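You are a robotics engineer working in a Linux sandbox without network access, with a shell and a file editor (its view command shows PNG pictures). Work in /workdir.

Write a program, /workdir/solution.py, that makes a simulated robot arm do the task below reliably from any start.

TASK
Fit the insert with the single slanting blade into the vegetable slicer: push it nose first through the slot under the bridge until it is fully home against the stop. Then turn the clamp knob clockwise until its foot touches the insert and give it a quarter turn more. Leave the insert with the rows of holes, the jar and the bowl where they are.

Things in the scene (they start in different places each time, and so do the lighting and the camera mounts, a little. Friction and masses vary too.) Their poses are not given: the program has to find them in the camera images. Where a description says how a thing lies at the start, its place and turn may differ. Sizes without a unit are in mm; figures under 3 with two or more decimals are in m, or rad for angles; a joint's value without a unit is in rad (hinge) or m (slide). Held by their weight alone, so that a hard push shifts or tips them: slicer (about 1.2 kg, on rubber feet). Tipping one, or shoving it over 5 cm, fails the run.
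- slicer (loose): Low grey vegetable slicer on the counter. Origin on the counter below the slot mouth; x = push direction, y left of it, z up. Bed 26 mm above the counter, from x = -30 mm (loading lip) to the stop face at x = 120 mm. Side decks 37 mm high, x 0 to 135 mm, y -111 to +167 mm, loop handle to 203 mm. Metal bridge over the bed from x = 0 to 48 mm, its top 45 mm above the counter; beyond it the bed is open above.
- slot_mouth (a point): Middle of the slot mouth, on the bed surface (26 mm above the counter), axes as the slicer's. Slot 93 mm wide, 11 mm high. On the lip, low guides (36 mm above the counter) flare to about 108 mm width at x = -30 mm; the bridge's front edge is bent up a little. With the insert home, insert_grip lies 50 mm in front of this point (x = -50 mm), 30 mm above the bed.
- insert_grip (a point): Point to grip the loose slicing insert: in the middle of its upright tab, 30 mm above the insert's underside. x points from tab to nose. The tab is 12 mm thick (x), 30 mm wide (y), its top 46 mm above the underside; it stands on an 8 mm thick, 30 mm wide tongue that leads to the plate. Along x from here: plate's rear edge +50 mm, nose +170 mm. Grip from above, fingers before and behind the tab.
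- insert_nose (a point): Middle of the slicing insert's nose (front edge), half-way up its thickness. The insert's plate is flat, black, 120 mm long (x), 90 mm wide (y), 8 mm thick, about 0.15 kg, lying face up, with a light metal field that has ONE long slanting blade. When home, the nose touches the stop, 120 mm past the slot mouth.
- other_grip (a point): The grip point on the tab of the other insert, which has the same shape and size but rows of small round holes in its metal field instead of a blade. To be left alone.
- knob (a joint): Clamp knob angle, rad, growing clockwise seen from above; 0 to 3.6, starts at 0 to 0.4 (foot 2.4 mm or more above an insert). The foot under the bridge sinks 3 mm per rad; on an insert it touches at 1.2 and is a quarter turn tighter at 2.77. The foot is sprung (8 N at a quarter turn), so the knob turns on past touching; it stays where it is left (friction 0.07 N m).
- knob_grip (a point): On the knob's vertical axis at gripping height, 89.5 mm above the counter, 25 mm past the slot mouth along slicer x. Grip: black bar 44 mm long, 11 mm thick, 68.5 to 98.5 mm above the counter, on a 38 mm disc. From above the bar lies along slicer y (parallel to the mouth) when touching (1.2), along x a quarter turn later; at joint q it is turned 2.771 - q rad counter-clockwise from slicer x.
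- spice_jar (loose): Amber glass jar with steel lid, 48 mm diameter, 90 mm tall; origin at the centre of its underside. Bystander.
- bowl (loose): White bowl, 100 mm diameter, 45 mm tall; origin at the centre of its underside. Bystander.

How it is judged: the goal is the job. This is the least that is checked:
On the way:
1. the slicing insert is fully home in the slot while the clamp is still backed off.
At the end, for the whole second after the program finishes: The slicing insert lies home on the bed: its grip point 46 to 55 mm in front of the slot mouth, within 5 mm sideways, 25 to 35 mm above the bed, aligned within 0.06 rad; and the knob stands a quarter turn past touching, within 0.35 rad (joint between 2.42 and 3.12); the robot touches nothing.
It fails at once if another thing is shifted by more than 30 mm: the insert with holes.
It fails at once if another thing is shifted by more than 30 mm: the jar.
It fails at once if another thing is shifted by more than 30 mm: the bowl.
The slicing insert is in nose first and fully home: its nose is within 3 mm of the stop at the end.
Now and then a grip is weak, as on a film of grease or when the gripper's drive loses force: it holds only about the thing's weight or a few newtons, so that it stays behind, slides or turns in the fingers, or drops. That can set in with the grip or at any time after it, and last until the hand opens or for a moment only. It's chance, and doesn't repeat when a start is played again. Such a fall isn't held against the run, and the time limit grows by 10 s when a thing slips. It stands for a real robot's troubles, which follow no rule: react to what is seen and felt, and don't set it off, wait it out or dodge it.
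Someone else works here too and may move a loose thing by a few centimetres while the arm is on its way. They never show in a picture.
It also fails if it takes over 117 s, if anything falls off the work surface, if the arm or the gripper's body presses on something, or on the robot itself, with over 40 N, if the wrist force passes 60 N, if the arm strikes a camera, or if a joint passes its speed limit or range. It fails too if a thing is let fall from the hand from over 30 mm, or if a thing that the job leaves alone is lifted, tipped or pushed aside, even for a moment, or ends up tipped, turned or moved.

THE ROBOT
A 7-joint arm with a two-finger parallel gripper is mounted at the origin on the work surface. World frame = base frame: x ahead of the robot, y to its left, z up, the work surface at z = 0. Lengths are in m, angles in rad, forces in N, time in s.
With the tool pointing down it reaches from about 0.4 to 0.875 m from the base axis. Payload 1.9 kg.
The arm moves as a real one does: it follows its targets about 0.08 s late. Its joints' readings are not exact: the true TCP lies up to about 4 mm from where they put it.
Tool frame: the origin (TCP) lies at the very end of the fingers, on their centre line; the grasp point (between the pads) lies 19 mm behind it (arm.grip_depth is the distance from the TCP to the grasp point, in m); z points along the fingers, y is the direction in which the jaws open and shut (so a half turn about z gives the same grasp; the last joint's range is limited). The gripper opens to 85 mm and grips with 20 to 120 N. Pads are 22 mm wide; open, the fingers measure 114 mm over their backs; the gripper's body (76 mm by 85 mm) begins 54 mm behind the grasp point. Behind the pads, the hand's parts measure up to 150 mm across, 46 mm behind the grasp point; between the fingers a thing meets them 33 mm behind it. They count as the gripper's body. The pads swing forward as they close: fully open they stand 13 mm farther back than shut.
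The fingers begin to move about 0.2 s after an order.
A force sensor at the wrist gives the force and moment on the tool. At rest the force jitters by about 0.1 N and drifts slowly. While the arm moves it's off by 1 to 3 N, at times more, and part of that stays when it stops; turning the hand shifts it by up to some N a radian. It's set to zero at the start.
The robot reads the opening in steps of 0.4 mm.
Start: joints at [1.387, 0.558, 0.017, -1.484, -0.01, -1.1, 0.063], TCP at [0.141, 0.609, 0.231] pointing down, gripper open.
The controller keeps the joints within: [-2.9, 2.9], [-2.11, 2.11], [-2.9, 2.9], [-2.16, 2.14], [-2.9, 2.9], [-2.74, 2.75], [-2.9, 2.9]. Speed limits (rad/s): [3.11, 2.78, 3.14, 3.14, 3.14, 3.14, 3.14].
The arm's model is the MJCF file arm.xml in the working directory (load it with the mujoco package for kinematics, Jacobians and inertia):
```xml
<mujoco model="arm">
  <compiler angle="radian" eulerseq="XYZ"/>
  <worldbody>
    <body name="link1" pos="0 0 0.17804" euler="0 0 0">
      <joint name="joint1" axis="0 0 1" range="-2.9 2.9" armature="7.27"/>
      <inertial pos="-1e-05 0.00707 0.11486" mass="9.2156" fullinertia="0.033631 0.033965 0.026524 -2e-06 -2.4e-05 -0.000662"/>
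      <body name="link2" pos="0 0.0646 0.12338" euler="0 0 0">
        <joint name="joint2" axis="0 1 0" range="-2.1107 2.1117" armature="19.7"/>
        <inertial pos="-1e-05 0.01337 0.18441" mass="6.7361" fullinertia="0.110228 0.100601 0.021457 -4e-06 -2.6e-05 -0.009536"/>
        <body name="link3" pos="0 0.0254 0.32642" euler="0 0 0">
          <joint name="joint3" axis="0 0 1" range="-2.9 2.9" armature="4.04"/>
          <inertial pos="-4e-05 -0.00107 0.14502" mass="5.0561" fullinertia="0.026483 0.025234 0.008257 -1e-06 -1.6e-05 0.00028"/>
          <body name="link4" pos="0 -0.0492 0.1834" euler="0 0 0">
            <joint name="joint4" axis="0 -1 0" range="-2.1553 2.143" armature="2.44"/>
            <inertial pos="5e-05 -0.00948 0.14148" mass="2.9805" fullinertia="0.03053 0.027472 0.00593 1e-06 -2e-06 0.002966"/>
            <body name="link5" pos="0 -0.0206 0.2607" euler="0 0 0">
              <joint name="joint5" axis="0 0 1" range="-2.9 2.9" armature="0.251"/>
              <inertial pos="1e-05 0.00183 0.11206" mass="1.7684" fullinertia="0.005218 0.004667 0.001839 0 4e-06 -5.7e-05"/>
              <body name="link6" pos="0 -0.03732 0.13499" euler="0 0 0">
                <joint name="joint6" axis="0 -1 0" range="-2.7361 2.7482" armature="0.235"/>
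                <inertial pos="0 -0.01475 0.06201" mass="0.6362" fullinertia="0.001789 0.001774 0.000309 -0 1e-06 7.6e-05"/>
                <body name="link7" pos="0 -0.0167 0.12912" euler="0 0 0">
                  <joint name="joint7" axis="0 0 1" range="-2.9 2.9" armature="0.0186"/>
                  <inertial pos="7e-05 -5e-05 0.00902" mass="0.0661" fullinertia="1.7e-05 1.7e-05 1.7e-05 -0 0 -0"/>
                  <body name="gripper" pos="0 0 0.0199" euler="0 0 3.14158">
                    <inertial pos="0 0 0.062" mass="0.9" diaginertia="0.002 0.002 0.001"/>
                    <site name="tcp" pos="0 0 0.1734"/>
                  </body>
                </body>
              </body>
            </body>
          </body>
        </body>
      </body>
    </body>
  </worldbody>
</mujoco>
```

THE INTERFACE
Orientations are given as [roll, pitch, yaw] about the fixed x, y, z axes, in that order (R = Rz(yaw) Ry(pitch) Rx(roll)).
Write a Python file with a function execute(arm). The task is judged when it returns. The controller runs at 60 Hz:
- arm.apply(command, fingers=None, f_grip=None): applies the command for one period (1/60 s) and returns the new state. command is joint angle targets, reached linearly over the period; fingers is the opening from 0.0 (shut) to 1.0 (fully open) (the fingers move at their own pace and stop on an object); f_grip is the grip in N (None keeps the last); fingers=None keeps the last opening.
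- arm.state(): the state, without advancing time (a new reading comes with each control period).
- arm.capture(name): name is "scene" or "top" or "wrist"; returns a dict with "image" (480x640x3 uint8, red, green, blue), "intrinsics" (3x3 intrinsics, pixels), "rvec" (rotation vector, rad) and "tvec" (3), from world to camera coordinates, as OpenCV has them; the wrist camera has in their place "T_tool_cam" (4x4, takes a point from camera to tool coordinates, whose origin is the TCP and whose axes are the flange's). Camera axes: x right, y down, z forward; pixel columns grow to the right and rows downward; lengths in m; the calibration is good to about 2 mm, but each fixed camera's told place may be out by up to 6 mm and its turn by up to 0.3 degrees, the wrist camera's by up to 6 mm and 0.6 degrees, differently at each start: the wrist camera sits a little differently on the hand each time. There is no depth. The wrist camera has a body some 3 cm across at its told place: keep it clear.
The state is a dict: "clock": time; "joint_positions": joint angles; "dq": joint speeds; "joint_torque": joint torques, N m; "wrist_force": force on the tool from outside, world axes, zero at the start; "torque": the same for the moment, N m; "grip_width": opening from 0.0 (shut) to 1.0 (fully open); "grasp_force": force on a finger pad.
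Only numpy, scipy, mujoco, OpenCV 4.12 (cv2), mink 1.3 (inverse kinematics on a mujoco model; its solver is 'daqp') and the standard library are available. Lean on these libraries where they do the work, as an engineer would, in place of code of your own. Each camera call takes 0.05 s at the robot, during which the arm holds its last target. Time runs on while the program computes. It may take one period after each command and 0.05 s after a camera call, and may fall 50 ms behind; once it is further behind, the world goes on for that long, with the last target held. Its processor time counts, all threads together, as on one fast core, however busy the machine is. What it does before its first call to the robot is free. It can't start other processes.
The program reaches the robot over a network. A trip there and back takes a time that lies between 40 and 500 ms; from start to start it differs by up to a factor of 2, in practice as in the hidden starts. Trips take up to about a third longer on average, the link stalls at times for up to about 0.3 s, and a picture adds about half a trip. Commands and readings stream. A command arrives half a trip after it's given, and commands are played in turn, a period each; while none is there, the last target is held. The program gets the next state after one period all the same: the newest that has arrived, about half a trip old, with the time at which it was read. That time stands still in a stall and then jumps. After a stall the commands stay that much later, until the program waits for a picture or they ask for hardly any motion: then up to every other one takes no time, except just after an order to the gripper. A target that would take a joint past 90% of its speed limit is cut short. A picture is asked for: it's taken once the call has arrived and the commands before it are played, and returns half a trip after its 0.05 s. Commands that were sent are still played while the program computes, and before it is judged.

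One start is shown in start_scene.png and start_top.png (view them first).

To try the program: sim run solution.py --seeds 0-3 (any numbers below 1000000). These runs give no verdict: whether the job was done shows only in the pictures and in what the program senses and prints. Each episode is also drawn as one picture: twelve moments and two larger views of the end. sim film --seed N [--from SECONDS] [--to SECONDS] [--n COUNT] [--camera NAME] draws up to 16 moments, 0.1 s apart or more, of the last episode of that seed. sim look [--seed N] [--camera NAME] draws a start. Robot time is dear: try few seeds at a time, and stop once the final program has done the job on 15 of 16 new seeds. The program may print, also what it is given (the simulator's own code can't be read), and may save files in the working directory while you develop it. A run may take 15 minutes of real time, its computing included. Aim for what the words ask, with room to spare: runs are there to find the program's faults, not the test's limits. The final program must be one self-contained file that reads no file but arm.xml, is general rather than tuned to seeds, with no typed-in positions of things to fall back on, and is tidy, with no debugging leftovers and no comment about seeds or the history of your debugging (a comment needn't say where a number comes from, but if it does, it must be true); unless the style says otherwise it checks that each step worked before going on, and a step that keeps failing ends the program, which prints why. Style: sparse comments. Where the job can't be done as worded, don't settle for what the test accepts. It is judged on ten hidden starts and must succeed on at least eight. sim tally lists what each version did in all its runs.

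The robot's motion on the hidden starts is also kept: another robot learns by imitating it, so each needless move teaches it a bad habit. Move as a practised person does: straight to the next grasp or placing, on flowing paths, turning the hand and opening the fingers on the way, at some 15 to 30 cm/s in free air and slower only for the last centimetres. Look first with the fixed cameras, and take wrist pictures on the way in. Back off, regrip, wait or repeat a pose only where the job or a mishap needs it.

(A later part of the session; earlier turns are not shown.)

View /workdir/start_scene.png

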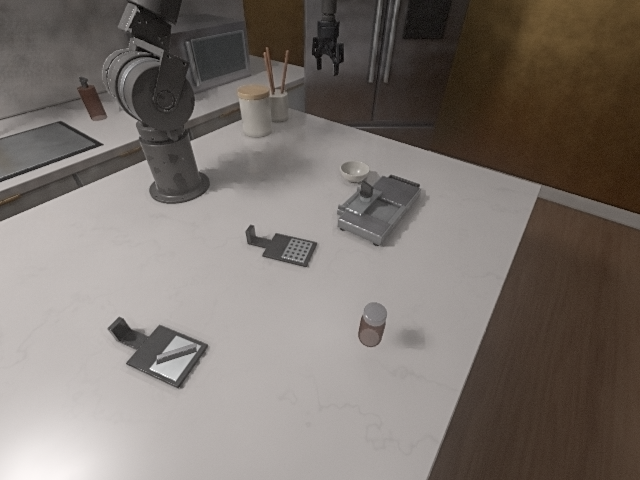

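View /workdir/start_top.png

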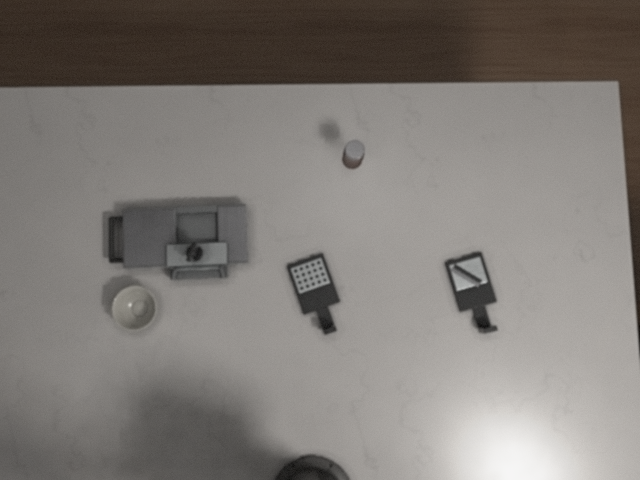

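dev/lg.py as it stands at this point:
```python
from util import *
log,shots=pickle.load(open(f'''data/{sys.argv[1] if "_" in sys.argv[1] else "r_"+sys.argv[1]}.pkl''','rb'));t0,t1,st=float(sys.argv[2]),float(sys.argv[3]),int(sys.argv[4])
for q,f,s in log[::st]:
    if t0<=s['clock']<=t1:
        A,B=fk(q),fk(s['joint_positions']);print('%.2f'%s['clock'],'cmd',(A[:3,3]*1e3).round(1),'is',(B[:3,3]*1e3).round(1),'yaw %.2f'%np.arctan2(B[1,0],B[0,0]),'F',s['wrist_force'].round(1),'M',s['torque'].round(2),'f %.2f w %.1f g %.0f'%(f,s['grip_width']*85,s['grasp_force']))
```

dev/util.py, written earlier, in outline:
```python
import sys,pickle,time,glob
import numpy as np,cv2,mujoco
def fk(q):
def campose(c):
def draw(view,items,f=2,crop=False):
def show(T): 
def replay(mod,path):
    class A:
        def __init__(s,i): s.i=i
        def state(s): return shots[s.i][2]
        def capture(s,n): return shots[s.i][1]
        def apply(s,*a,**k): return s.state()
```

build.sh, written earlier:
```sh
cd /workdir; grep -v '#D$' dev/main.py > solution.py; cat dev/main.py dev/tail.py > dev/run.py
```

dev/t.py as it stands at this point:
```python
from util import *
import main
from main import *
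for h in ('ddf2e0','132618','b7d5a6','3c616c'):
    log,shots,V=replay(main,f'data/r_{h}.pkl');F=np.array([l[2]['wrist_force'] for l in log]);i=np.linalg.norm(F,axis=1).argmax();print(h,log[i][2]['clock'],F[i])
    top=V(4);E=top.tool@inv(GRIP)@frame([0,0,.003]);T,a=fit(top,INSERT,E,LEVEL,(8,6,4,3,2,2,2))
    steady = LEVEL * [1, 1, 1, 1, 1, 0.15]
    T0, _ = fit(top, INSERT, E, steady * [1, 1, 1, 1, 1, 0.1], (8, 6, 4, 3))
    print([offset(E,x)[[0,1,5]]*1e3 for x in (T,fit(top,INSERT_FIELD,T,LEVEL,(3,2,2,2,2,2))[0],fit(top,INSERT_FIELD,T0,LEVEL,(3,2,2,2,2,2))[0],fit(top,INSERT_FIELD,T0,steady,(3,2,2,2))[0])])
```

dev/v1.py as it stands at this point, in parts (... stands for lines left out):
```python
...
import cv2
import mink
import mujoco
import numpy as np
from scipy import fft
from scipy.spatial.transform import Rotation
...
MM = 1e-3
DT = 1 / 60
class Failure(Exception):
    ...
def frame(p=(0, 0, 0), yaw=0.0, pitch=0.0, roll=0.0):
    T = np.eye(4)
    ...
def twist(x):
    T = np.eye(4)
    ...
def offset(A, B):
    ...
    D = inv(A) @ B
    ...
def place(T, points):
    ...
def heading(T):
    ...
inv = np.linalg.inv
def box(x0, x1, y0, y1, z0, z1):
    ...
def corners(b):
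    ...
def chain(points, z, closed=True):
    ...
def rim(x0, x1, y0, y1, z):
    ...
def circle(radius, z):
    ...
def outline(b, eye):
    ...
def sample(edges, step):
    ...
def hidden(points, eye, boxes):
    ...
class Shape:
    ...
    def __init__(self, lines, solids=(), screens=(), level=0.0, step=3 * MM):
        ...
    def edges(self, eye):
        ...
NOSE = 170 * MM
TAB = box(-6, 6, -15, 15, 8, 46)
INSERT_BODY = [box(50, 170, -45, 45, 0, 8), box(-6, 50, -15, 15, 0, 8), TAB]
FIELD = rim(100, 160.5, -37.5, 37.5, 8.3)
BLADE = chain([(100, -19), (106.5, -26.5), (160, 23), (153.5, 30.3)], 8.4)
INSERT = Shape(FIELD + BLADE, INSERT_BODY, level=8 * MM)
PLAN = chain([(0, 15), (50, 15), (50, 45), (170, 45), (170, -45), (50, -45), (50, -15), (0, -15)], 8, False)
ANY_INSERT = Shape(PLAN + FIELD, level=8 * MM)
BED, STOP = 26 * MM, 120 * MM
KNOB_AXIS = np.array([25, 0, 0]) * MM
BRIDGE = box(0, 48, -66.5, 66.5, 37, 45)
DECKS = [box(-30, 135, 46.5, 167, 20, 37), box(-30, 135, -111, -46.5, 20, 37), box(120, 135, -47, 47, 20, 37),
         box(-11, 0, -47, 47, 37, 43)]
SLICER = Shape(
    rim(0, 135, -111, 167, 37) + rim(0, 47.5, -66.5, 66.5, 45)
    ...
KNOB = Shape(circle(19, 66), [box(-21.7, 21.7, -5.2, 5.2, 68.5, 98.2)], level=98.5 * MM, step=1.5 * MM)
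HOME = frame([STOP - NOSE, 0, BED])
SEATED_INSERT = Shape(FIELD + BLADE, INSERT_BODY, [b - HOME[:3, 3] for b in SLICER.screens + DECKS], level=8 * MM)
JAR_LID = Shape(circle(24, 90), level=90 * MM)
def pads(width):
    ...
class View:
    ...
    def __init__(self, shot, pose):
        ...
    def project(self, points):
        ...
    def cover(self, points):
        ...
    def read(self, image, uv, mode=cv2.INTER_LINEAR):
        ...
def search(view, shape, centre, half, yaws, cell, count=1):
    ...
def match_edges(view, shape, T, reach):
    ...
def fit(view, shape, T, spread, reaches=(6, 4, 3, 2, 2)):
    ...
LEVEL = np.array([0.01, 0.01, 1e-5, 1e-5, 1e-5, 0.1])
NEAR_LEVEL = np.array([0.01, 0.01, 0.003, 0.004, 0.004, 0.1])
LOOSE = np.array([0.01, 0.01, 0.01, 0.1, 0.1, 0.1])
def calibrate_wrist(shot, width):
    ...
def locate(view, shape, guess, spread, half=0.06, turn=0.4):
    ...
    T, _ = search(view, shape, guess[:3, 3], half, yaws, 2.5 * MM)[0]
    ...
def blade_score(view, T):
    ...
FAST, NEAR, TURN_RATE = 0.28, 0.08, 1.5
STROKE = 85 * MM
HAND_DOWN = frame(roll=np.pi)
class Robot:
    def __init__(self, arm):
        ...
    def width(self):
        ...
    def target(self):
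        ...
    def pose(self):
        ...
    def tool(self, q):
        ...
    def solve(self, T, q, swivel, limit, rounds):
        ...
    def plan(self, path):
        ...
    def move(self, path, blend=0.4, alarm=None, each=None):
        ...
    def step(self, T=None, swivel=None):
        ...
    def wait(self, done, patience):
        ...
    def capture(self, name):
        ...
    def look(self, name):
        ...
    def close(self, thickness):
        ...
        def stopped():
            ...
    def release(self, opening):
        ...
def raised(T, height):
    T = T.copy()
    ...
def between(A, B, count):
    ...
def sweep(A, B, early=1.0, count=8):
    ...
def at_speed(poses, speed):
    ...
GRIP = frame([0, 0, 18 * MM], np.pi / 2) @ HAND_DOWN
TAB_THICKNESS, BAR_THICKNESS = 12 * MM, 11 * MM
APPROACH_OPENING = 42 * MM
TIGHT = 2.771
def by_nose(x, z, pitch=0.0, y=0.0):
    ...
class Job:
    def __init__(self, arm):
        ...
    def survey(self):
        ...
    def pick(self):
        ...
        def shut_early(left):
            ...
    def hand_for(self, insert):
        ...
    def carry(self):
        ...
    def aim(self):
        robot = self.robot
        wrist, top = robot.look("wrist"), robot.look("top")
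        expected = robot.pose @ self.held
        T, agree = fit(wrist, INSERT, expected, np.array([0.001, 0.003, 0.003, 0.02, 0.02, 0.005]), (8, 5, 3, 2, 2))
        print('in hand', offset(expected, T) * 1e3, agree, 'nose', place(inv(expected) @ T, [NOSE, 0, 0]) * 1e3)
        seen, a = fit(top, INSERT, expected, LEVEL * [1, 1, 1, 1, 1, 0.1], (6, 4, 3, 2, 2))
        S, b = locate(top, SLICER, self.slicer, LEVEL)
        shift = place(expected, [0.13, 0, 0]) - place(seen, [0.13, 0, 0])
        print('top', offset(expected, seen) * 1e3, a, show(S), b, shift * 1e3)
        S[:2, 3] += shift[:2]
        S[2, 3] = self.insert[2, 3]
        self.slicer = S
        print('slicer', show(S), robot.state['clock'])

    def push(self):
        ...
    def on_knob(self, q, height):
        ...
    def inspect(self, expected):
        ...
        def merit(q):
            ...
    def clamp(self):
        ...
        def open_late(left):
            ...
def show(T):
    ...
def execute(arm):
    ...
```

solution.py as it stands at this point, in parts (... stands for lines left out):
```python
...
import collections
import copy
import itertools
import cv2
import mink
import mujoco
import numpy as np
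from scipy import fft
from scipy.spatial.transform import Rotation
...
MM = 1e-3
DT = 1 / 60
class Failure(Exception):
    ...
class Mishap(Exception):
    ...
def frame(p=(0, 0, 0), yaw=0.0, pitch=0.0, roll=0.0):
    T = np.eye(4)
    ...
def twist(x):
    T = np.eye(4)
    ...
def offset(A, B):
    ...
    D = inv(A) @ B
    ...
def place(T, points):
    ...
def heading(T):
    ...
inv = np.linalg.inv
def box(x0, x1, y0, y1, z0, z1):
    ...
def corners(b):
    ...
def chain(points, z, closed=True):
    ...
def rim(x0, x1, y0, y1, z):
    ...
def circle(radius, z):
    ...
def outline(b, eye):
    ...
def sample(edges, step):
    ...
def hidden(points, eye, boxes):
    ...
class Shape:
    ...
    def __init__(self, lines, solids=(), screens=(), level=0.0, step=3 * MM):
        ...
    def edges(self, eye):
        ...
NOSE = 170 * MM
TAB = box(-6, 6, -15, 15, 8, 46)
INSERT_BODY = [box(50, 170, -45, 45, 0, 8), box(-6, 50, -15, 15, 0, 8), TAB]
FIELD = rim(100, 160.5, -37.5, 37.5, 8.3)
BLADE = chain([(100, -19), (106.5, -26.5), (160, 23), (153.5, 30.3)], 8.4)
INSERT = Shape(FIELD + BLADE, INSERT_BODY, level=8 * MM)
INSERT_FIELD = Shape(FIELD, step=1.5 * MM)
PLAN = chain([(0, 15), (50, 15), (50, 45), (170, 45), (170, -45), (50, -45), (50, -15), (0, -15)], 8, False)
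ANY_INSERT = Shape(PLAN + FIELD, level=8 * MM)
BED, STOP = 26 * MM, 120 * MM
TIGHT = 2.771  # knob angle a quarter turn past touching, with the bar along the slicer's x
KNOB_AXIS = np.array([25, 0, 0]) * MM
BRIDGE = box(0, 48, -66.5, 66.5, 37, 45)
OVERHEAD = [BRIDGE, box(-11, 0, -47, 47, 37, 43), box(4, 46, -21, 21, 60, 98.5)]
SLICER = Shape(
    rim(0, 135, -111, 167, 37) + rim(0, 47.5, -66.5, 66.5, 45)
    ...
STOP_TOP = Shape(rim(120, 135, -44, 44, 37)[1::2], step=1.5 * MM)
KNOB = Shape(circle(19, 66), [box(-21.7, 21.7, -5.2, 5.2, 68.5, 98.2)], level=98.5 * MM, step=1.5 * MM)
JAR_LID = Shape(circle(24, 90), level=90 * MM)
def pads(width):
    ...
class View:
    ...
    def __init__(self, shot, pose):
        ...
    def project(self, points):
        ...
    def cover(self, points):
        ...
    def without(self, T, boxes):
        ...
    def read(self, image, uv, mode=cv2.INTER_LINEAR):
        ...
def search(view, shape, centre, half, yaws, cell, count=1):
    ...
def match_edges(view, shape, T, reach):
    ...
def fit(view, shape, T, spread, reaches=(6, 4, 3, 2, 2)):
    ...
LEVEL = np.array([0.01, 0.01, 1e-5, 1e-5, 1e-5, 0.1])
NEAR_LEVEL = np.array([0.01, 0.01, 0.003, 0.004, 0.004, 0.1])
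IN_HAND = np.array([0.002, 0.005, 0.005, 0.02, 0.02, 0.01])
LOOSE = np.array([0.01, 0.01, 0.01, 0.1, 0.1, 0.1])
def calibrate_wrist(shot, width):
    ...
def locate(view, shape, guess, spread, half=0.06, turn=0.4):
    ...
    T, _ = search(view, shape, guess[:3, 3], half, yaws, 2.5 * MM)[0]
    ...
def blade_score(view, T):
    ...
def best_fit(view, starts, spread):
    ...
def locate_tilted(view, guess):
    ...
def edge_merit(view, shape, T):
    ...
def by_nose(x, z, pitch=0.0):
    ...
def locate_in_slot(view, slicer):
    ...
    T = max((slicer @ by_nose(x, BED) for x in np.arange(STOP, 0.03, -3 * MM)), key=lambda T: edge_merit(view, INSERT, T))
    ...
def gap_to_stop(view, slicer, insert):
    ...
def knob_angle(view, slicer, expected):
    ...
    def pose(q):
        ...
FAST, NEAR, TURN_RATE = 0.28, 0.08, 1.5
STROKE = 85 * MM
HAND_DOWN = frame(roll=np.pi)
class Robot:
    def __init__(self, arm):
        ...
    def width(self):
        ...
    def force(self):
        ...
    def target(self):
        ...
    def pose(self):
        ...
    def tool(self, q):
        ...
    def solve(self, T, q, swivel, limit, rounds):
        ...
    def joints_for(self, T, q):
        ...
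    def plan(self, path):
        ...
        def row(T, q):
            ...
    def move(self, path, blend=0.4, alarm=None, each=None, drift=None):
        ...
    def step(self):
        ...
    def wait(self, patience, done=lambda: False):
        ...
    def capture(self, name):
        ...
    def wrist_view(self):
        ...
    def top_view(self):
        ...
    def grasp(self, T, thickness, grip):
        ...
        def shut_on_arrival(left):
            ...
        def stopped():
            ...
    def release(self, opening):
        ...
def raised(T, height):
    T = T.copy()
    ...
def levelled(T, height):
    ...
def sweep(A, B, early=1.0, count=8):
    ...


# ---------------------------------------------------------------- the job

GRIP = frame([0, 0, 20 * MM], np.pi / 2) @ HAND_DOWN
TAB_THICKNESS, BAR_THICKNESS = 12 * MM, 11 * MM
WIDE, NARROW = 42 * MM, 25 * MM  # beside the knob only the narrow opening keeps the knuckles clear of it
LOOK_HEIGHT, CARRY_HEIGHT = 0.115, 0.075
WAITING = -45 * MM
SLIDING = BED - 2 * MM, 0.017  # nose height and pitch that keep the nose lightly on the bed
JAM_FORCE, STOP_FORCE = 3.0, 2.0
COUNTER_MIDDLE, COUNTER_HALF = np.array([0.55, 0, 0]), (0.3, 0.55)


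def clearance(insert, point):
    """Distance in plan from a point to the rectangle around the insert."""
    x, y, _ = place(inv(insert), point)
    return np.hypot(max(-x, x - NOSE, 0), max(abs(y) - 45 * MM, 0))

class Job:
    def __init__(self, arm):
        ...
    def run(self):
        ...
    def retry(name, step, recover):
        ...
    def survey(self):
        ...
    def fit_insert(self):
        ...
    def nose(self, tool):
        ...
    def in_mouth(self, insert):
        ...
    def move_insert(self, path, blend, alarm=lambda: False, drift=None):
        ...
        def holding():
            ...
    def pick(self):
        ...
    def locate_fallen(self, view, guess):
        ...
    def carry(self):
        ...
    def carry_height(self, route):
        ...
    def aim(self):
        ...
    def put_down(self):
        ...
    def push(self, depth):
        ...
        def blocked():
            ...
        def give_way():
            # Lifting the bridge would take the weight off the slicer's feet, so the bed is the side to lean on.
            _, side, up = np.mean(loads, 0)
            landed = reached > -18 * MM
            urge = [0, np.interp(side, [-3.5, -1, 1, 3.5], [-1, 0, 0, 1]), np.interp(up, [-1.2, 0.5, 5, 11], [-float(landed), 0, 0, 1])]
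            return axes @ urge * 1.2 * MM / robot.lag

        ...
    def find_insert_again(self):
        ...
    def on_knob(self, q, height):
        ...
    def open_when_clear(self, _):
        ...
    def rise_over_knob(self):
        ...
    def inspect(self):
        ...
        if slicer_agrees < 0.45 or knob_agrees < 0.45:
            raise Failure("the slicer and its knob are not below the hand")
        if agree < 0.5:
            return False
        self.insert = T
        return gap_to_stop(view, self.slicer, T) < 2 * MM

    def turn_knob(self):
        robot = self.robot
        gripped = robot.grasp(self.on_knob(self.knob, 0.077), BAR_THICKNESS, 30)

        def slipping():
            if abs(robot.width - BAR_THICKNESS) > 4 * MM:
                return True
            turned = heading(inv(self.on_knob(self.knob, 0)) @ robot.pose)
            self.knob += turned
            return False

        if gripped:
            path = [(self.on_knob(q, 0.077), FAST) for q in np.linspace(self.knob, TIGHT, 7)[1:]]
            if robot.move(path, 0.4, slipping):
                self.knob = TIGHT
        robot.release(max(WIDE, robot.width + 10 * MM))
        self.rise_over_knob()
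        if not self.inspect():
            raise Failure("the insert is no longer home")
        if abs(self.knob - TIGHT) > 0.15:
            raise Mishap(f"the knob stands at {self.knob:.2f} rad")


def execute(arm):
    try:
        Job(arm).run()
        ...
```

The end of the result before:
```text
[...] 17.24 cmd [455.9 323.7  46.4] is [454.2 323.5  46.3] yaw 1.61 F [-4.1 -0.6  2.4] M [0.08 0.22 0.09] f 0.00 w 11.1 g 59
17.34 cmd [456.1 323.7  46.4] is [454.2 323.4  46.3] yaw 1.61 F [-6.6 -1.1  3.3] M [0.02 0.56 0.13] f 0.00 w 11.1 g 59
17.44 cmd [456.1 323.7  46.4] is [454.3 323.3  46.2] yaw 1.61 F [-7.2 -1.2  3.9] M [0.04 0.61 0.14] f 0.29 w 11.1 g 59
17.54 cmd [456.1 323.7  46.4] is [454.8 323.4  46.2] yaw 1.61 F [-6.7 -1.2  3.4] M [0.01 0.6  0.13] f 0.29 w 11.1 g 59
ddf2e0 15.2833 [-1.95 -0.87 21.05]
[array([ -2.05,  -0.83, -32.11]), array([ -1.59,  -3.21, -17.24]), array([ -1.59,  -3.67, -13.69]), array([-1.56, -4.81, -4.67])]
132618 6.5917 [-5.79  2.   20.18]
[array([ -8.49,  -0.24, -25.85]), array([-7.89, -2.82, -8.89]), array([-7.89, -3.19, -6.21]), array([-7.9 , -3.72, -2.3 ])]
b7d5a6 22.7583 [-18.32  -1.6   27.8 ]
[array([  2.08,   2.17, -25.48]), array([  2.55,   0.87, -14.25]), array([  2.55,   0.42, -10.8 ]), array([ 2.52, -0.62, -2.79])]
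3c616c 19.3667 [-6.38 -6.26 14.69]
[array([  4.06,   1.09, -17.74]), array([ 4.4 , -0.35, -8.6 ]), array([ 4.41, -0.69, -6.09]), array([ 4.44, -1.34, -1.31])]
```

```bash
cd /workdir; python dev/lg.py b7d5a6 20.6 25 7 | cut -c1-130; echo; python dev/lg.py 3c616c 18.8 22.5 9 | cut -c1-130
```

```text
20.66 cmd [530.3 325.8  73.6] is [533.1 325.9  89.2] yaw 2.45 F [ 1.  -0.5 -0.2] M [0.01 0.04 0.03] f 0.00 w 42.2 g 0
20.77 cmd [530.3 325.8  73.6] is [532.  325.2  78.6] yaw 2.45 F [ 0.2 -1.   0.3] M [0.02 0.04 0.03] f 0.00 w 42.2 g 0
20.89 cmd [530.3 325.8  73.6] is [531.5 324.8  73.8] yaw 2.45 F [ 0.4 -0.8 -0.3] M [0.04 0.03 0.04] f 0.00 w 41.4 g 0
21.01 cmd [530.3 325.8  73.6] is [531.5 324.8  73.5] yaw 2.45 F [ 0.5 -0.7  0.4] M [0.03 0.03 0.03] f 0.00 w 24.9 g 0
21.12 cmd [530.3 325.8  73.6] is [531.5 325.4  73.4] yaw 2.44 F [-1.8 -0.7  6.1] M [-0.06  0.49  0.01] f 0.00 w 10.3 g 34
21.24 cmd [530.3 325.8  73.6] is [531.5 325.4  73.4] yaw 2.44 F [ 0.7 -3.6  7.8] M [-0.48 -0.02 -0.02] f 0.00 w 10.3 g 34
21.36 cmd [530.3 325.8  73.6] is [531.5 325.5  73.4] yaw 2.44 F [ 0.7 -3.5  7.8] M [-0.49 -0.02 -0.01] f 0.00 w 10.3 g 34
21.48 cmd [530.3 325.8  73.6] is [531.5 325.4  73.4] yaw 2.44 F [ 0.7 -3.6  7.8] M [-0.48 -0.02 -0.02] f 0.00 w 10.3 g 34
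21.59 cmd [530.3 325.8  73.6] is [531.4 325.4  73.4] yaw 2.43 F [ 0.1 -4.2  7.8] M [-0.51  0.05  0.11] f 0.00 w 10.3 g 34
21.71 cmd [530.3 325.8  73.6] is [531.4 325.4  73.4] yaw 2.37 F [-3.1 -6.7 10.5] M [-1.01  0.66  0.13] f 0.00 w 10.3 g 35
21.82 cmd [530.3 325.8  73.6] is [531.2 325.2  73.3] yaw 2.23 F [-4.3 -7.7 15.9] M [-1.1   0.91  0.13] f 0.00 w 10.3 g 35
21.94 cmd [530.3 325.8  73.6] is [530.9 325.   73.3] yaw 2.06 F [-7.5 -7.8 22.3] M [-1.32  1.66  0.14] f 0.00 w 10.3 g 36
22.06 cmd [530.3 325.8  73.6] is [530.6 324.9  73.3] yaw 1.88 F [-10.3  -6.9  22.4] M [-1.2   2.19  0.13] f 0.00 w 10.3 g 36
22.18 cmd [530.3 325.8  73.6] is [530.2 324.7  73.3] yaw 1.71 F [-15.2  -5.1  24.9] M [-0.86  2.89  0.12] f 0.00 w 10.3 g 37
22.29 cmd [530.3 325.8  73.6] is [530.1 324.9  73.3] yaw 1.53 F [-12.5  -6.4  22.4] M [-1.15  2.37  0.09] f 0.00 w 10.3 g 36
22.41 cmd [530.3 325.8  73.6] is [530.  325.1  73.3] yaw 1.36 F [-13.   -4.1  22.7] M [-0.65  2.38  0.11] f 0.00 w 10.3 g 36
22.52 cmd [530.3 325.8  73.6] is [529.8 325.3  73.3] yaw 1.18 F [-14.6  -3.   22.7] M [-0.42  2.74  0.11] f 0.00 w 10.3 g 36
22.64 cmd [530.3 325.8  73.6] is [529.7 325.6  73.2] yaw 1.01 F [-13.9  -2.3  23.7] M [-0.43  2.62  0.11] f 0.00 w 10.3 g 37
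22.76 cmd [530.3 325.8  73.6] is [529.4 325.8  73.2] yaw 0.83 F [-18.3  -1.6  27.8] M [-0.2   3.41  0.09] f 0.00 w 10.3 g 37
22.88 cmd [530.3 325.8  73.6] is [529.4 326.   73.2] yaw 0.66 F [-13.    3.9  25.3] M [0.81 2.61 0.11] f 0.00 w 10.3 g 37
22.99 cmd [530.3 325.8  73.6] is [529.3 326.4  73.2] yaw 0.48 F [-12.3   5.4  25.9] M [1.09 2.52 0.12] f 0.00 w 10.3 g 37
23.11 cmd [530.3 325.8  73.6] is [529.1 326.7  73.2] yaw 0.31 F [-13.    9.5  25.1] M [1.71 2.45 0.12] f 0.00 w 10.3 g 37
23.23 cmd [530.3 325.8  73.6] is [529.  327.1  73.2] yaw 0.16 F [-9.1 11.3 24.4] M [1.95 1.67 0.12] f 0.49 w 10.3 g 37
23.34 cmd [530.3 325.8  73.6] is [529.  327.2  73.2] yaw 0.07 F [-9.1 12.  24.8] M [2.32 1.76 0.12] f 0.49 w 10.3 g 37
23.46 cmd [530.3 325.8  73.6] is [528.9 327.3  73.2] yaw 0.05 F [-8.8 13.1 24.3] M [2.44 1.7  0.11] f 0.49 w 10.3 g 37
23.57 cmd [530.3 325.8  73.6] is [528.9 327.3  73.2] yaw 0.05 F [-8.8 13.  24.4] M [2.45 1.68 0.12] f 0.49 w 10.3 g 37
23.69 cmd [530.3 325.8  73.6] is [529.1 327.1  73.1] yaw 0.05 F [0.  2.9 1.3] M [ 0.09  0.03 -0.  ] f 0.49 w 19.9 g 0
23.81 cmd [530.3 325.8  76.1] is [529.2 327.   73. ] yaw 0.05 F [0.3 1.3 0.3] M [-0.05  0.02  0.  ] f 0.49 w 37.2 g 0
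23.93 cmd [530.3 325.8  88.2] is [529.2 326.9  73. ] yaw 0.05 F [0.6 0.9 0.2] M [-0.08  0.01 -0.01] f 0.49 w 42.2 g 0
24.04 cmd [530.3 325.8 109.1] is [529.2 326.9  73. ] yaw 0.05 F [0.4 1.2 0.2] M [-0.07 -0.   -0.01] f 0.49 w 42.2 g 0
24.16 cmd [530.3 325.8 128.6] is [527.9 326.   75.5] yaw 0.05 F [-0.1  1.6 -0.5] M [-0.05 -0.    0.01] f 0.49 w 42.2 g 0
24.27 cmd [530.3 325.8 136.2] is [524.1 323.4  90.2] yaw 0.05 F [-0.2  0.3 -0.8] M [-0.08  0.03  0.01] f 0.49 w 42.2 g 0
24.39 cmd [530.3 325.8 136.6] is [525.6 324.5 114.4] yaw 0.05 F [-0.3  0.5  1. ] M [-0.05 -0.01  0.01] f 0.49 w 42.2 g 0

18.83 cmd [605.  226.5  73.6] is [609.  224.7  99.1] yaw 2.56 F [ 1.3 -2.8 -0.6] M [-0.01 -0.01 -0.03] f 0.00 w 42.2 g 0
18.98 cmd [605.  226.5  73.2] is [606.5 225.2  81.8] yaw 2.56 F [ 1.2 -3.1 -0.8] M [ 0.   -0.   -0.03] f 0.00 w 42.2 g 0
19.13 cmd [605.  226.5  73.2] is [605.3 226.3  73.6] yaw 2.56 F [ 1.4 -1.9 -0.3] M [ 0.01 -0.   -0.03] f 0.00 w 42.2 g 0
19.28 cmd [605.  226.5  73.2] is [605.1 226.8  73. ] yaw 2.56 F [ 1.4 -2.1  0.1] M [ 0.   -0.01 -0.02] f 0.00 w 22.6 g 0
19.43 cmd [605.  226.5  73.2] is [605.  226.7  72.9] yaw 2.56 F [ 0.5 -3.8  9.2] M [-0.16  0.03 -0.1 ] f 0.00 w 10.3 g 33
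19.58 cmd [605.  226.5  73.2] is [604.9 226.6  72.9] yaw 2.56 F [ 0.4 -3.9  9.7] M [-0.18  0.03 -0.08] f 0.00 w 10.3 g 33
19.73 cmd [605.  226.5  73.2] is [604.9 226.6  72.9] yaw 2.56 F [ 0.4 -3.8  9.7] M [-0.16  0.05 -0.07] f 0.00 w 10.3 g 33
19.88 cmd [605.  226.5  73.2] is [604.9 226.6  72.9] yaw 2.55 F [ 0.2 -3.5  9.6] M [-0.14  0.06  0.05] f 0.00 w 10.3 g 33
20.03 cmd [605.  226.5  73.2] is [604.9 226.7  72.9] yaw 2.44 F [-0.2 -3.1  9.5] M [-0.12  0.07  0.07] f 0.00 w 10.3 g 33
20.18 cmd [605.  226.5  73.2] is [604.9 226.7  72.9] yaw 2.23 F [-0.8 -4.3 10.1] M [-0.07  0.05  0.07] f 0.00 w 10.3 g 33
20.33 cmd [605.  226.5  73.2] is [604.9 226.7  72.9] yaw 2.00 F [-0.7 -2.9  9.2] M [-0.03  0.02  0.09] f 0.00 w 10.3 g 33
20.48 cmd [605.  226.5  73.2] is [604.9 226.7  72.9] yaw 1.78 F [ 0.4 -2.2  9.3] M [ 0.02 -0.02  0.09] f 0.00 w 10.3 g 33
20.63 cmd [605.  226.5  73.2] is [605.  226.7  72.9] yaw 1.55 F [-0.  -1.7  8.8] M [ 0.06 -0.07  0.09] f 0.00 w 10.3 g 33
20.78 cmd [605.  226.5  73.2] is [605.  226.7  72.9] yaw 1.33 F [-0.5 -1.3  8.9] M [ 0.11 -0.14  0.11] f 0.00 w 10.3 g 33
20.93 cmd [605.  226.5  73.2] is [605.  226.7  72.9] yaw 1.10 F [1.1 0.8 9. ] M [ 0.13 -0.19  0.08] f 0.00 w 10.3 g 33
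21.08 cmd [605.  226.5  73.2] is [605.  226.7  72.9] yaw 0.88 F [1.8 0.5 8.3] M [ 0.14 -0.25  0.09] f 0.00 w 10.3 g 33
21.23 cmd [605.  226.5  73.2] is [605.  226.7  72.9] yaw 0.67 F [2.  0.7 8.8] M [ 0.13 -0.29  0.1 ] f 0.00 w 10.3 g 33
21.38 cmd [605.  226.5  73.2] is [605.  226.7  72.9] yaw 0.43 F [-0.3 -0.1 10.3] M [ 0.02 -0.02  0.07] f 0.00 w 10.3 g 33
21.51 cmd [605.  226.5  73.2] is [605.  226.7  72.9] yaw 0.25 F [ 0.9 -0.3  8.8] M [ 0.02 -0.07  0.06] f 0.49 w 10.3 g 33
21.51 cmd [605.  226.5  73.2] is [605.  226.7  72.9] yaw 0.25 F [ 0.9 -0.3  8.8] M [ 0.02 -0.07  0.06] f 0.49 w 10.3 g 33
21.83 cmd [605.  226.5  73.2] is [605.  226.7  72.9] yaw 0.09 F [1.6 0.4 9.5] M [-0.   -0.11  0.04] f 0.49 w 10.3 g 33
21.98 cmd [605.  226.5  73.2] is [605.  226.7  72.9] yaw 0.09 F [1.7 0.4 9.6] M [-0.01 -0.1   0.05] f 0.49 w 10.3 g 33
22.13 cmd [605.  226.5  73.2] is [605.  226.7  72.9] yaw 0.09 F [1.6 0.4 9.6] M [-0.   -0.11  0.05] f 0.49 w 10.3 g 33
22.28 cmd [605.  226.5  73.3] is [604.9 226.7  72.8] yaw 0.09 F [ 2.1  1.8 -0.2] M [ 0.01 -0.01 -0.04] f 0.49 w 23.8 g 0
22.43 cmd [605.  226.5  79.6] is [604.9 226.7  72.8] yaw 0.09 F [2.1 1.9 0.2] M [ 0.   -0.   -0.06] f 0.49 w 41.8 g 0
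```

```bash
cd /workdir; python - <<'E'
s=open('dev/main.py').read()
def rep(a,b):
    global s
    assert s.count(a)==1,a
    s=s.replace(a,b)
def cut(a,b,new):
    global s
    i=s.index(a);j=s.index(b,i);s=s[:i]+new+s[j:]
cut("        steady = LEVEL","        print('top'",'''        seen, _ = fit(top, INSERT, expected, LEVEL, (8, 6, 4, 3, 2))
        seen, agree = fit(top, INSERT_FIELD, seen, LEVEL, (3, 2, 2, 2, 2, 2))
''')
rep('''            urge = [0, np.interp(side, [-3.5, -1, 1, 3.5], [-1, 0, 0, 1]), np.interp(up, [-1.2, 0.5, 5, 11], [-float(landed), 0, 0, 1])]
            return axes @ urge * 1.2 * MM / robot.lag
''','''            rise = np.interp(up, [-1.2, 0.5, 5, 11], [-float(landed), 0, 0, 1])
            return axes @ [0, np.interp(side, [-3.5, -1, 1, 3.5], [-1, 0, 0, 1]), rise] * GIVE / robot.lag
''')
rep("JAM_FORCE, STOP_FORCE = 3.0, 2.0\n","JAM_FORCE, STOP_FORCE = 3.0, 2.0\nGIVE = 1.2 * MM  # the most the hand gives way to a force before it can feel the result\n")
cut("    def turn_knob","        robot.release(max(WIDE",'''    def turn_knob(self):
        robot = self.robot
        rest_up, rest_moment = robot.force[2], np.array(robot.state["torque"])

        def slipping():
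            if abs(robot.width - BAR_THICKNESS) > 4 * MM:
                return True
            self.knob += heading(inv(self.on_knob(self.knob, 0)) @ robot.pose)
            return False

        def give_way():
            # Side loads are read from the moment, which drifts far less than the force as the hand turns.
            mx, my, _ = robot.state["torque"] - rest_moment
            side = np.interp([-my, mx], [-1.5, -0.3, 0.3, 1.5], [-1, 0, 0, 1])
            return np.r_[side, np.interp(robot.force[2] - rest_up, [8, 20], [0, 0.5])] * GIVE / robot.lag

        if robot.grasp(self.on_knob(self.knob, BAR_GRIP_HEIGHT), BAR_THICKNESS, 22):
            path = [(self.on_knob(q, BAR_GRIP_HEIGHT), FAST) for q in np.linspace(self.knob, TIGHT, 7)[1:]]
            if robot.move(path, 0.4, slipping, drift=give_way):
                self.knob = TIGHT
''')
rep("LOOK_HEIGHT, CARRY_HEIGHT = 0.115, 0.075","LOOK_HEIGHT, CARRY_HEIGHT, BAR_GRIP_HEIGHT = 0.115, 0.075, 0.077")
open('dev/main.py','w').write(s)
E
sh dev/build.sh
mk(){ cat dev/main.py dev/fault.py > dev/$1.py; echo "$2" >> dev/$1.py; sed "s/r_{h}/$1_{h}/" dev/tail.py >> dev/$1.py; }
mk fa "DUR,OPEN=20,17;TRIG=lambda j,s,n: abs(n[1])<.005 and abs(n[2]-BED)<.005 and n[0]>-.012"
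mk fc "DUR,OPEN=90,26;TRIG=lambda j,s,n: abs(n[1])<.005 and abs(n[2]-BED)<.005 and n[0]>.02"
mk fd "DUR,OPEN=25,30;TRIG=lambda j,s,n: s.target[2,3]>.085 and clearance(s.target@j.held,place(j.other,[.1,0,0]))<.001"
G="calib|survey|  knob |closed|drawn"
sim run dev/run.py --seeds 12 | grep -vE "$G"; sim run dev/fa.py --seeds 14| grep -vE "$G"; sim run dev/fc.py --seeds 15| grep -vE "$G"; sim run dev/fd.py --seeds 4| grep -vE "$G"
```

```text
seed 12: ran (26.06 s, 0.73 s of it while the program computed)
  peaks (forces smoothed over 0.04 s; joint_speed as a share of its limit): {'wrist_N': 39.95, 'joint_speed': 0.49}
  printed:
    insert [ 429.3 -372.4   -1.6    0.1    0.  -241.2] 0.8455056179775281 0.9502363867472267 moved [ 4.07 -4.26 -1.62  0.1   0.   11.9 ]
    carry over [0.099]
    slicer [506.9 325.3  -0.   -0.    0.   36.5] 0.8524590163934426 12.6333
    in hand [ 2.37 -2.51 -2.82  2.91 -5.23 -2.74] 0.696969696969697
    top [ 2.6   0.31  0.    0.   -0.   -9.74] 0.9666666666666667
    pushed 119.63801051743795 [-2.32  0.18  4.01] 0.2773090390071965 nose [119.65  -0.07  23.51] 17.075
    inspect [505.4 324.5  -3.4   0.    0.9  50.4] 0.8524096385542169 insert [-0.54  0.16 -0.    0.    0.   -2.62] 0.8478260869565217 knob 0.3777062748298597
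    gap 0.13148706580320968
    inspect [506.  325.1  -1.2   0.4  -1.   45.4] 0.8461538461538461 insert [-0.07 -1.2   0.    0.   -0.    3.25] 0.927536231884058 knob 2.745838832678715
    gap 0.07799989719969869
    done: the insert is home and clamped
    log b7d5a6
1 run
seed 14: ran (29.76 s, 1.32 s of it while the program computed)
  peaks (forces smoothed over 0.04 s; joint_speed as a share of its limit): {'wrist_N': 18.51, 'joint_speed': 0.46}
  printed:
    insert [444.7 -69.8  -1.8   0.2   0.2  30.4] 0.7808988764044944 0.9418442229546896 moved [ 3.52 -3.54 -1.8   0.16  0.17  5.71]
    carry over []
    slicer [680.3 121.1  -0.   -0.    0.  383.1] 0.7319347319347319 7.8583
    in hand [ 1.88 -2.74 -3.43  9.61 -8.11 -0.26] 0.7851851851851852
    top [ -2.86   4.18  -0.     0.    -0.   -13.41] 0.9924812030075187
    FAULT 8.65 [-0.01  0.    0.02]
    pushed -3.9531187757583797 [-0.2  -0.11  1.31] inf nose [-0.42  0.15 23.82] 9.1667
    the insert jammed; drawing it back
    slicer [690.2 125.5  -0.   -0.    0.  383.8] 0.6946386946386947 10.8833
    in hand [  8.73  -6.43 -20.81  23.69 -93.56  18.34] 0.7636363636363637
    fitting the insert: the insert moved in the fingers
    again [652.6 108.9  -0.   -0.    0.  373.1] 0.33644772 0.45879120879120877 0.21787564143641772
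    again [384.8 205.2  -0.   -0.    0.  218.9] 0.29032928 0.4652777777777778 -0.2405301177851402
    again [481.3  38.9  -0.    0.    0.  386.5] 0.25170806 0.6902654867256637 -0.02369174457302656
    fallen [(array([482.6,  45.6,  -2.9,   0.8,   0.3, 375.1]), np.float64(0.9297752808988764)), (array([482.8,  45.3,  -4.1,  23.8,  -8.1, 377.7]), np.float64(0.9297752808988764))]
    insert [482.6  45.6  -2.9   0.8   0.3 375.1] 0.9297752808988764 0.9484593835711002 moved [-0.61  3.34 -1.13  0.81  0.29 -5.43]
    slicer [690.3 125.4  -0.   -0.    0.  383.7] 0.7389277389277389 17.55
    in hand [ 1.73 -2.28 -2.53  7.76 -9.33 -1.08] 0.6985294117647058
    top [ -2.61   4.23  -0.     0.     0.   -14.33] 1.0
    pushed 119.44567658459107 [-2.76 -0.3   3.71] 0.48582557861956 nose [119.92   0.65  23.3 ] 21.2333
    inspect [695.2 125.1  -2.5  -0.3   1.9 389. ] 0.75 insert [-0.5  -0.94  0.   -0.   -0.    8.42] 0.8260869565217391 knob 0.3414819401048832
    gap 0.25264029693419787
    inspect [694.8 126.2  -1.7   0.1   0.4 388.5] 0.7704081632653061 insert [-0.03 -1.   -0.    0.    0.    4.6 ] 0.7664233576642335 knob 2.7456263760091772
    gap 0.25366231343840195
    done: the insert is home and clamped
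    log 4a4863
1 run
seed 15: ran (31.35 s, 0.97 s of it while the program computed)
  peaks (forces smoothed over 0.04 s; joint_speed as a share of its limit): {'wrist_N': 56.21, 'joint_speed': 0.48}
  printed:
    insert [ 500.9 -205.3   -4.     0.1   -0.3    9.5] 0.8815028901734104 0.9551071161140328 moved [ 4.47 -3.33 -4.02  0.07 -0.26 10.16]
    carry over []
    slicer [664.8 201.1  -0.   -0.    0.  -21.6] 0.8574766355140186 9.75
    in hand [  2.59  -2.16  -0.42   0.91 -11.15  -1.85] 0.6688741721854304
    top [ -0.86   1.24  -0.    -0.    -0.   -11.37] 0.9666666666666667
    FAULT 11.2417 [0.02 0.   0.02]
    pushed 30.606708994158403 [0.2  0.36 0.73] inf nose [40.09 -0.29 22.69] 11.775
    the insert jammed; drawing it back
    fitting the insert: the insert slipped out of the fingers
    slicer by wrist [671.2 203.4   0.    0.    0.1 -49.3] 0.6697247706422018
    fallen [(array([611.2, 205.5,  26. ,   0.1,   0.1, -27.5]), np.float64(0.38461538461538464)), (array([492.7, 206.2,   0.6,  -0.2,  -0.5, -96.6]), np.float64(0.5109289617486339)), (array([ 490.7,  205.3,   -2.5,    8.3, -174.9,  -26.7]), np.float64(0.9215686274509803))]
    insert [ 490.7  205.3   -2.5    8.3 -174.9  -26.7] 0.8215686274509804 0.9559916420392343 moved [  25.53    0.44    1.48    8.03 -174.92   -1.82]
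    slicer [664.8 201.1  -0.   -0.    0.  -20.9] 0.8177570093457944 18.8667
    in hand [ 1.82 -0.79 -1.34 -2.84 -8.94 -1.2 ] 0.7236842105263158
    top [ -1.2    1.66  -0.    -0.     0.   -11.82] 0.9722222222222222
    pushed 119.40256975895048 [-3.22  1.2   2.8 ] 0.7152706518114603 nose [119.6    0.12  23.44] 22.675
    inspect [668.3 200.5  -3.7  -0.5   0.9 -12.8] 0.7791044776119403 insert [-1.4  -0.04 -0.    0.    0.    0.39] 0.8135593220338984 knob 0.35993957987482783
    gap 0.46059038410767306
    inspect [666.2 202.   -1.8   0.2   0.3 -15.2] 0.825974025974026 insert [-0.41 -1.48 -0.    0.    0.    7.12] 0.8759124087591241 knob 2.7447938009301636
    gap 0.2884664165795914
    done: the insert is home and clamped
    log f983f2
1 run
seed 4: ran (29.45 s, 0.88 s of it while the program computed)
  peaks (forces smoothed over 0.04 s; joint_speed as a share of its limit): {'wrist_N': 38.8, 'joint_speed': 0.48}
  printed:
    insert [ 496.4 -200.6   -1.6    0.2   -0.2 -121. ] 0.8238636363636364 0.9281339740818504 moved [ 8.06 -3.97 -1.55  0.21 -0.16 54.68]
    carry over [0.099]
    FAULT 8.0167 [ 0.07 -0.33  0.12]
    fitting the insert: the insert slipped out of the fingers
    again [ 449.7  -66.8    0.    -0.     0.  -165.6] 0.59145033 0.8524590163934426 0.9377477261523306
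    fallen [(array([ 458.2,  -66.7,    3.6,   -0. ,   -1.3, -148.5]), np.float64(0.8370786516853933)), (array([ 457.4,  -65.4,    7. ,   10.5,    6.5, -152.8]), np.float64(0.8764044943820225))]
    insert [ 458.2  -66.7    3.6   -0.    -1.3 -148.5] 0.8370786516853933 0.9532239606212913 moved [ 8.37  1.52  5.16 -0.03 -1.32 17.11]
    carry over []
    slicer [577.8 183.6  -0.   -0.    0.   -6.6] 0.780373831775701 16.1167
    in hand [1.28 0.59 2.3  0.67 5.24 1.97] 0.7571428571428571
    top [ -3.25  -1.27   0.     0.    -0.   -17.4 ] 0.9833333333333333
    pushed 120.75738140290092 [-3.17  1.38  4.43] 0.7611591910817341 nose [121.19   1.18  21.35] 20.6333
    inspect [585.3 188.3  -3.7  -1.3   2.1   7. ] 0.9087947882736156 insert [-1.48 -0.34 -0.    0.   -0.    2.59] 0.7237569060773481 knob 0.37366314441534443
    gap 0.2855700961578167
    inspect [585.7 189.2  -2.1   2.7   0.8   3.6] 0.8698979591836735 insert [-0.7  -0.3  -0.    0.    0.    1.34] 0.7355072463768116 knob 2.739539907894515
    gap 1.0047315299349102
    done: the insert is home and clamped
    log 81be3f
1 run
```

```bash
cd /workdir; cat > dev/pk.py <<'E'
from util import *
import subprocess
for h in sys.argv[1:]:
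    log,shots=pickle.load(open(f'data/{h}.pkl','rb'));F=np.array([l[2]['wrist_force'] for l in log]);t=log[np.linalg.norm(F,axis=1).argmax()][2]['clock'];print(h,t,flush=True)
    subprocess.run(f'python dev/lg.py {h} {t-1.3} {t+.8} 6 | cut -c1-135',shell=True)
E
python dev/pk.py r_b7d5a6 fc_f983f2 fd_81be3f
```

```text
r_b7d5a6 22.0
20.72 cmd [530.5 325.7  73.6] is [531.4 325.   73.5] yaw 2.44 F [ 0.4 -0.7  0.1] M [0.02 0.03 0.03] f 0.00 w 27.6 g 0
20.82 cmd [530.5 325.7  73.6] is [531.3 325.   73.4] yaw 2.44 F [ 0.3 -0.4  1.4] M [ 0.38 -0.25  0.01] f 0.00 w 12.6 g 2
20.92 cmd [530.5 325.7  73.6] is [531.6 325.4  73.4] yaw 2.44 F [ 0.6 -2.   8.1] M [-0.21 -0.04  0.04] f 0.00 w 10.3 g 28
21.02 cmd [530.5 325.7  73.6] is [531.6 325.4  73.4] yaw 2.44 F [ 0.8 -2.2  7.5] M [-0.28 -0.09  0.03] f 0.00 w 10.3 g 28
21.12 cmd [530.5 325.7  73.6] is [531.6 325.4  73.4] yaw 2.44 F [ 0.9 -2.4  7.5] M [-0.3  -0.08  0.03] f 0.00 w 10.3 g 28
21.22 cmd [530.5 325.7  73.6] is [531.6 325.4  73.4] yaw 2.44 F [ 0.9 -2.4  7.5] M [-0.3  -0.08  0.03] f 0.00 w 10.3 g 28
21.32 cmd [530.5 325.7  73.6] is [531.6 325.4  73.4] yaw 2.43 F [ 0.2 -2.7  7.9] M [-0.36 -0.01  0.1 ] f 0.00 w 10.3 g 28
21.42 cmd [530.5 325.7  73.6] is [531.6 325.3  73.4] yaw 2.38 F [-1.5 -4.   9.9] M [-0.71  0.43  0.12] f 0.00 w 10.3 g 28
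21.52 cmd [530.4 325.5  73.6] is [531.5 325.2  73.4] yaw 2.27 F [-7.  -8.2 12.3] M [-1.43  1.45  0.13] f 0.00 w 10.3 g 29
21.62 cmd [530.1 325.2  73.7] is [531.2 325.1  73.3] yaw 2.13 F [-8.2 -9.5 19.9] M [-1.35  1.6   0.14] f 0.00 w 10.3 g 30
21.72 cmd [529.8 325.   73.9] is [530.9 324.9  73.3] yaw 1.98 F [-10.5  -7.9  23.1] M [-1.25  1.92  0.12] f 0.00 w 10.3 g 30
21.82 cmd [529.5 324.7  74. ] is [530.6 324.8  73.3] yaw 1.83 F [-12.9  -7.5  24.8] M [-1.13  2.55  0.12] f 0.00 w 10.3 g 31
21.92 cmd [529.2 324.6  74.2] is [530.3 324.6  73.2] yaw 1.68 F [-13.3  -2.4  33.5] M [-0.35  2.69  0.11] f 0.00 w 10.3 g 32
22.02 cmd [528.8 324.6  74.3] is [529.9 324.6  73.1] yaw 1.53 F [-14.   -2.5  38.1] M [-0.41  2.71  0.11] f 0.00 w 10.3 g 33
22.12 cmd [528.5 324.6  74.5] is [529.5 324.6  73.2] yaw 1.38 F [-10.7   2.7  29.1] M [0.51 2.   0.1 ] f 0.00 w 10.3 g 31
22.22 cmd [528.2 324.7  74.7] is [529.1 324.7  73.2] yaw 1.23 F [-10.4   5.7  27.9] M [1.11 1.93 0.1 ] f 0.00 w 10.3 g 31
22.32 cmd [527.9 325.   74.8] is [528.8 324.8  73.3] yaw 1.08 F [-10.    8.4  23.9] M [1.79 1.78 0.12] f 0.00 w 10.3 g 31
22.42 cmd [527.6 325.3  75. ] is [528.5 324.9  73.3] yaw 0.93 F [-11.1  11.2  23.4] M [2.23 2.09 0.11] f 0.00 w 10.3 g 30
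22.52 cmd [527.3 325.6  75.1] is [528.4 325.   73.3] yaw 0.78 F [-8.2  8.8 19.7] M [1.78 1.54 0.12] f 0.00 w 10.3 g 30
22.62 cmd [527.  326.   75.3] is [528.2 325.3  73.3] yaw 0.63 F [-6.9  8.8 18.1] M [1.72 1.3  0.12] f 0.00 w 10.3 g 30
22.72 cmd [526.7 326.3  75.4] is [528.  325.6  73.3] yaw 0.48 F [-5.5  8.7 15.7] M [1.73 1.08 0.12] f 0.00 w 10.3 g 30
fc_f983f2 16.4667
15.52 cmd [505.  204.5 144.6] is [504.9 204.9 144.9] yaw 1.55 F [-0.4  0.1  0.2] M [-0.   -0.01  0.01] f 0.29 w 42.2 g 0
15.62 cmd [503.3 204.5 138.4] is [505.2 204.6 145. ] yaw 1.55 F [-0.3 -0.   0.1] M [-0.01 -0.01  0.01] f 0.29 w 42.2 g 0
15.72 cmd [499.  204.6 123.3] is [505.2 204.6 145. ] yaw 1.55 F [-0.4  0.   0.2] M [-0.    0.    0.01] f 0.29 w 42.2 g 0
15.82 cmd [494.1 204.7 106. ] is [509.2 205.5 144.4] yaw 1.55 F [0.9 1.7 1.9] M [ 0.05 -0.09  0.01] f 0.29 w 41.4 g 0
15.92 cmd [489.3 204.9  88.7] is [509.4 205.6 134.7] yaw 1.54 F [ 0.3 -0.8  1.6] M [-0.01 -0.02  0.01] f 0.29 w 27.6 g 0
16.02 cmd [484.5 205.   71.4] is [503.9 206.6 117.9] yaw 1.54 F [-1.3 -1.6  0.9] M [0.02 0.05 0.01] f 0.29 w 24.9 g 0
16.12 cmd [481.8 205.1  55.5] is [498.8 207.1 100.2] yaw 1.54 F [-0.3  0.3 -0.1] M [0.   0.08 0.01] f 0.29 w 24.9 g 0
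16.22 cmd [482.8 205.1  42. ] is [494.2 207.2  82.7] yaw 1.54 F [-0.3  0.8 -0.7] M [-0.01  0.1   0.  ] f 0.29 w 24.9 g 0
16.32 cmd [484.8 205.2  30.9] is [489.7 207.5  65.9] yaw 1.54 F [-0.2  1.  -0.4] M [0.   0.14 0.01] f 0.29 w 24.9 g 0
16.42 cmd [486.2 205.2  22.6] is [488.3 207.7  51. ] yaw 1.55 F [-0.7  0.8 -0. ] M [-0.01  0.14  0.01] f 0.29 w 24.9 g 0
16.52 cmd [487.  205.2  17.9] is [490.7 207.6  39.4] yaw 1.55 F [-0.1 -0.8  1.6] M [-0.1   0.08 -0.01] f 0.00 w 24.9 g 0
16.62 cmd [487.2 205.2  17.2] is [492.  207.9  28.5] yaw 1.55 F [ 0.2 -0.6 -0.6] M [-0.05  0.08  0.01] f 0.00 w 24.9 g 0
16.72 cmd [487.2 205.2  17.1] is [490.8 206.   20.5] yaw 1.54 F [0.1 0.  0.2] M [-0.01  0.12  0.  ] f 0.00 w 24.9 g 0
16.82 cmd [487.2 205.2  17.1] is [489.2 205.   17.5] yaw 1.54 F [-0.1 -0.3  0.2] M [ 0.    0.12 -0.  ] f 0.00 w 20.3 g 0
16.91 cmd [487.2 205.2  17.1] is [488.8 205.3  17.5] yaw 1.55 F [ 0.6 -1.   6.6] M [-0.19 -0.2  -0.06] f 0.00 w 11.1 g 60
17.02 cmd [487.2 205.2  17.2] is [488.5 205.5  17.4] yaw 1.55 F [ 1.5 -0.5  6.7] M [-0.09 -0.3  -0.01] f 0.00 w 11.1 g 60
17.12 cmd [487.3 205.7  19.3] is [488.3 205.6  17.4] yaw 1.55 F [ 1.6 -0.9  6.9] M [-0.16 -0.31 -0.03] f 0.00 w 11.1 g 60
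17.22 cmd [487.6 207.3  25.6] is [488.3 205.6  17.4] yaw 1.55 F [ 1.4 -0.9  6.8] M [-0.15 -0.29 -0.04] f 0.00 w 11.1 g 60
fd_81be3f 25.6167
24.38 cmd [610.4 188.5  73.3] is [611.  187.7  73.4] yaw 2.40 F [ 1.8 -2.7  8.9] M [-0.19 -0.12 -0.06] f 0.00 w 10.3 g 27
24.49 cmd [610.4 188.5  73.3] is [611.  187.8  73.4] yaw 2.40 F [ 1.9 -3.2  8.8] M [-0.29 -0.14 -0.06] f 0.00 w 10.3 g 27
24.59 cmd [610.4 188.5  73.3] is [611.  187.8  73.4] yaw 2.40 F [ 2.  -3.2  8.9] M [-0.28 -0.13 -0.07] f 0.00 w 10.3 g 27
24.69 cmd [610.4 188.5  73.3] is [611.  187.8  73.4] yaw 2.40 F [ 2.  -2.8  8.8] M [-0.29 -0.12  0.06] f 0.00 w 10.3 g 27
24.79 cmd [610.4 188.5  73.3] is [610.9 187.7  73.4] yaw 2.37 F [ 0.6 -4.2 10. ] M [-0.5   0.15  0.09] f 0.00 w 10.3 g 27
24.88 cmd [610.4 188.4  73.4] is [610.9 187.7  73.4] yaw 2.29 F [-3.5 -7.4 11.3] M [-0.98  0.87  0.1 ] f 0.00 w 10.3 g 27
24.99 cmd [610.2 188.3  73.4] is [610.9 187.7  73.4] yaw 2.14 F [-3.5 -5.9 11.7] M [-0.67  0.84  0.09] f 0.00 w 10.3 g 27
25.09 cmd [610.  188.2  73.4] is [610.8 187.7  73.4] yaw 1.99 F [-4.8 -5.2 11.9] M [-0.53  1.07  0.1 ] f 0.00 w 10.3 g 27
25.19 cmd [609.7 188.2  73.5] is [610.8 187.8  73.4] yaw 1.84 F [-5.7 -3.  12.2] M [-0.36  1.2   0.1 ] f 0.00 w 10.3 g 27
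25.29 cmd [609.4 188.2  73.6] is [610.7 187.8  73.4] yaw 1.69 F [-3.8 -0.4 15.2] M [0.04 0.82 0.1 ] f 0.00 w 10.3 g 28
25.39 cmd [609.2 188.2  73.7] is [610.4 187.7  73.3] yaw 1.54 F [-7.4  1.7 23.2] M [0.42 1.39 0.09] f 0.00 w 10.3 g 29
25.48 cmd [608.8 188.2  73.9] is [610.1 187.8  73.2] yaw 1.41 F [-10.2  -0.1  29.3] M [0.19 1.72 0.09] f 0.00 w 10.3 g 30
25.59 cmd [608.5 188.2  74.1] is [609.7 187.9  73.1] yaw 1.24 F [-11.3  -0.4  37. ] M [0.04 2.2  0.09] f 0.00 w 10.3 g 31
25.69 cmd [608.1 188.2  74.3] is [609.3 188.   73.2] yaw 1.09 F [-9.2  0.6 30.9] M [0.3  1.66 0.09] f 0.00 w 10.3 g 30
25.79 cmd [607.8 188.3  74.4] is [609.  188.2  73.2] yaw 0.94 F [-7.2  3.1 26.7] M [0.66 1.14 0.09] f 0.00 w 10.3 g 29
25.89 cmd [607.6 188.5  74.6] is [608.7 188.4  73.2] yaw 0.79 F [-5.3  4.5 25. ] M [0.99 1.02 0.09] f 0.00 w 10.3 g 29
25.99 cmd [607.3 188.7  74.8] is [608.5 188.6  73.3] yaw 0.64 F [-5.6  7.1 22.8] M [1.3  0.81 0.09] f 0.00 w 10.3 g 29
26.08 cmd [607.2 189.   75. ] is [608.3 188.9  73.3] yaw 0.51 F [-4.2  8.1 19.6] M [1.51 0.66 0.1 ] f 0.00 w 10.3 g 28
26.19 cmd [607.1 189.4  75.1] is [608.1 189.2  73.3] yaw 0.34 F [-3.1  9.5 17.4] M [1.65 0.51 0.09] f 0.00 w 10.3 g 28
26.29 cmd [607.  189.8  75.3] is [608.  189.5  73.3] yaw 0.20 F [-2.5 10.  15.1] M [1.66 0.32 0.1 ] f 0.00 w 10.3 g 28
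26.39 cmd [607.  190.   75.3] is [608.  189.9  73.4] yaw 0.08 F [-1.3  9.1 13.1] M [1.49 0.08 0.08] f 0.49 w 10.3 g 27
```

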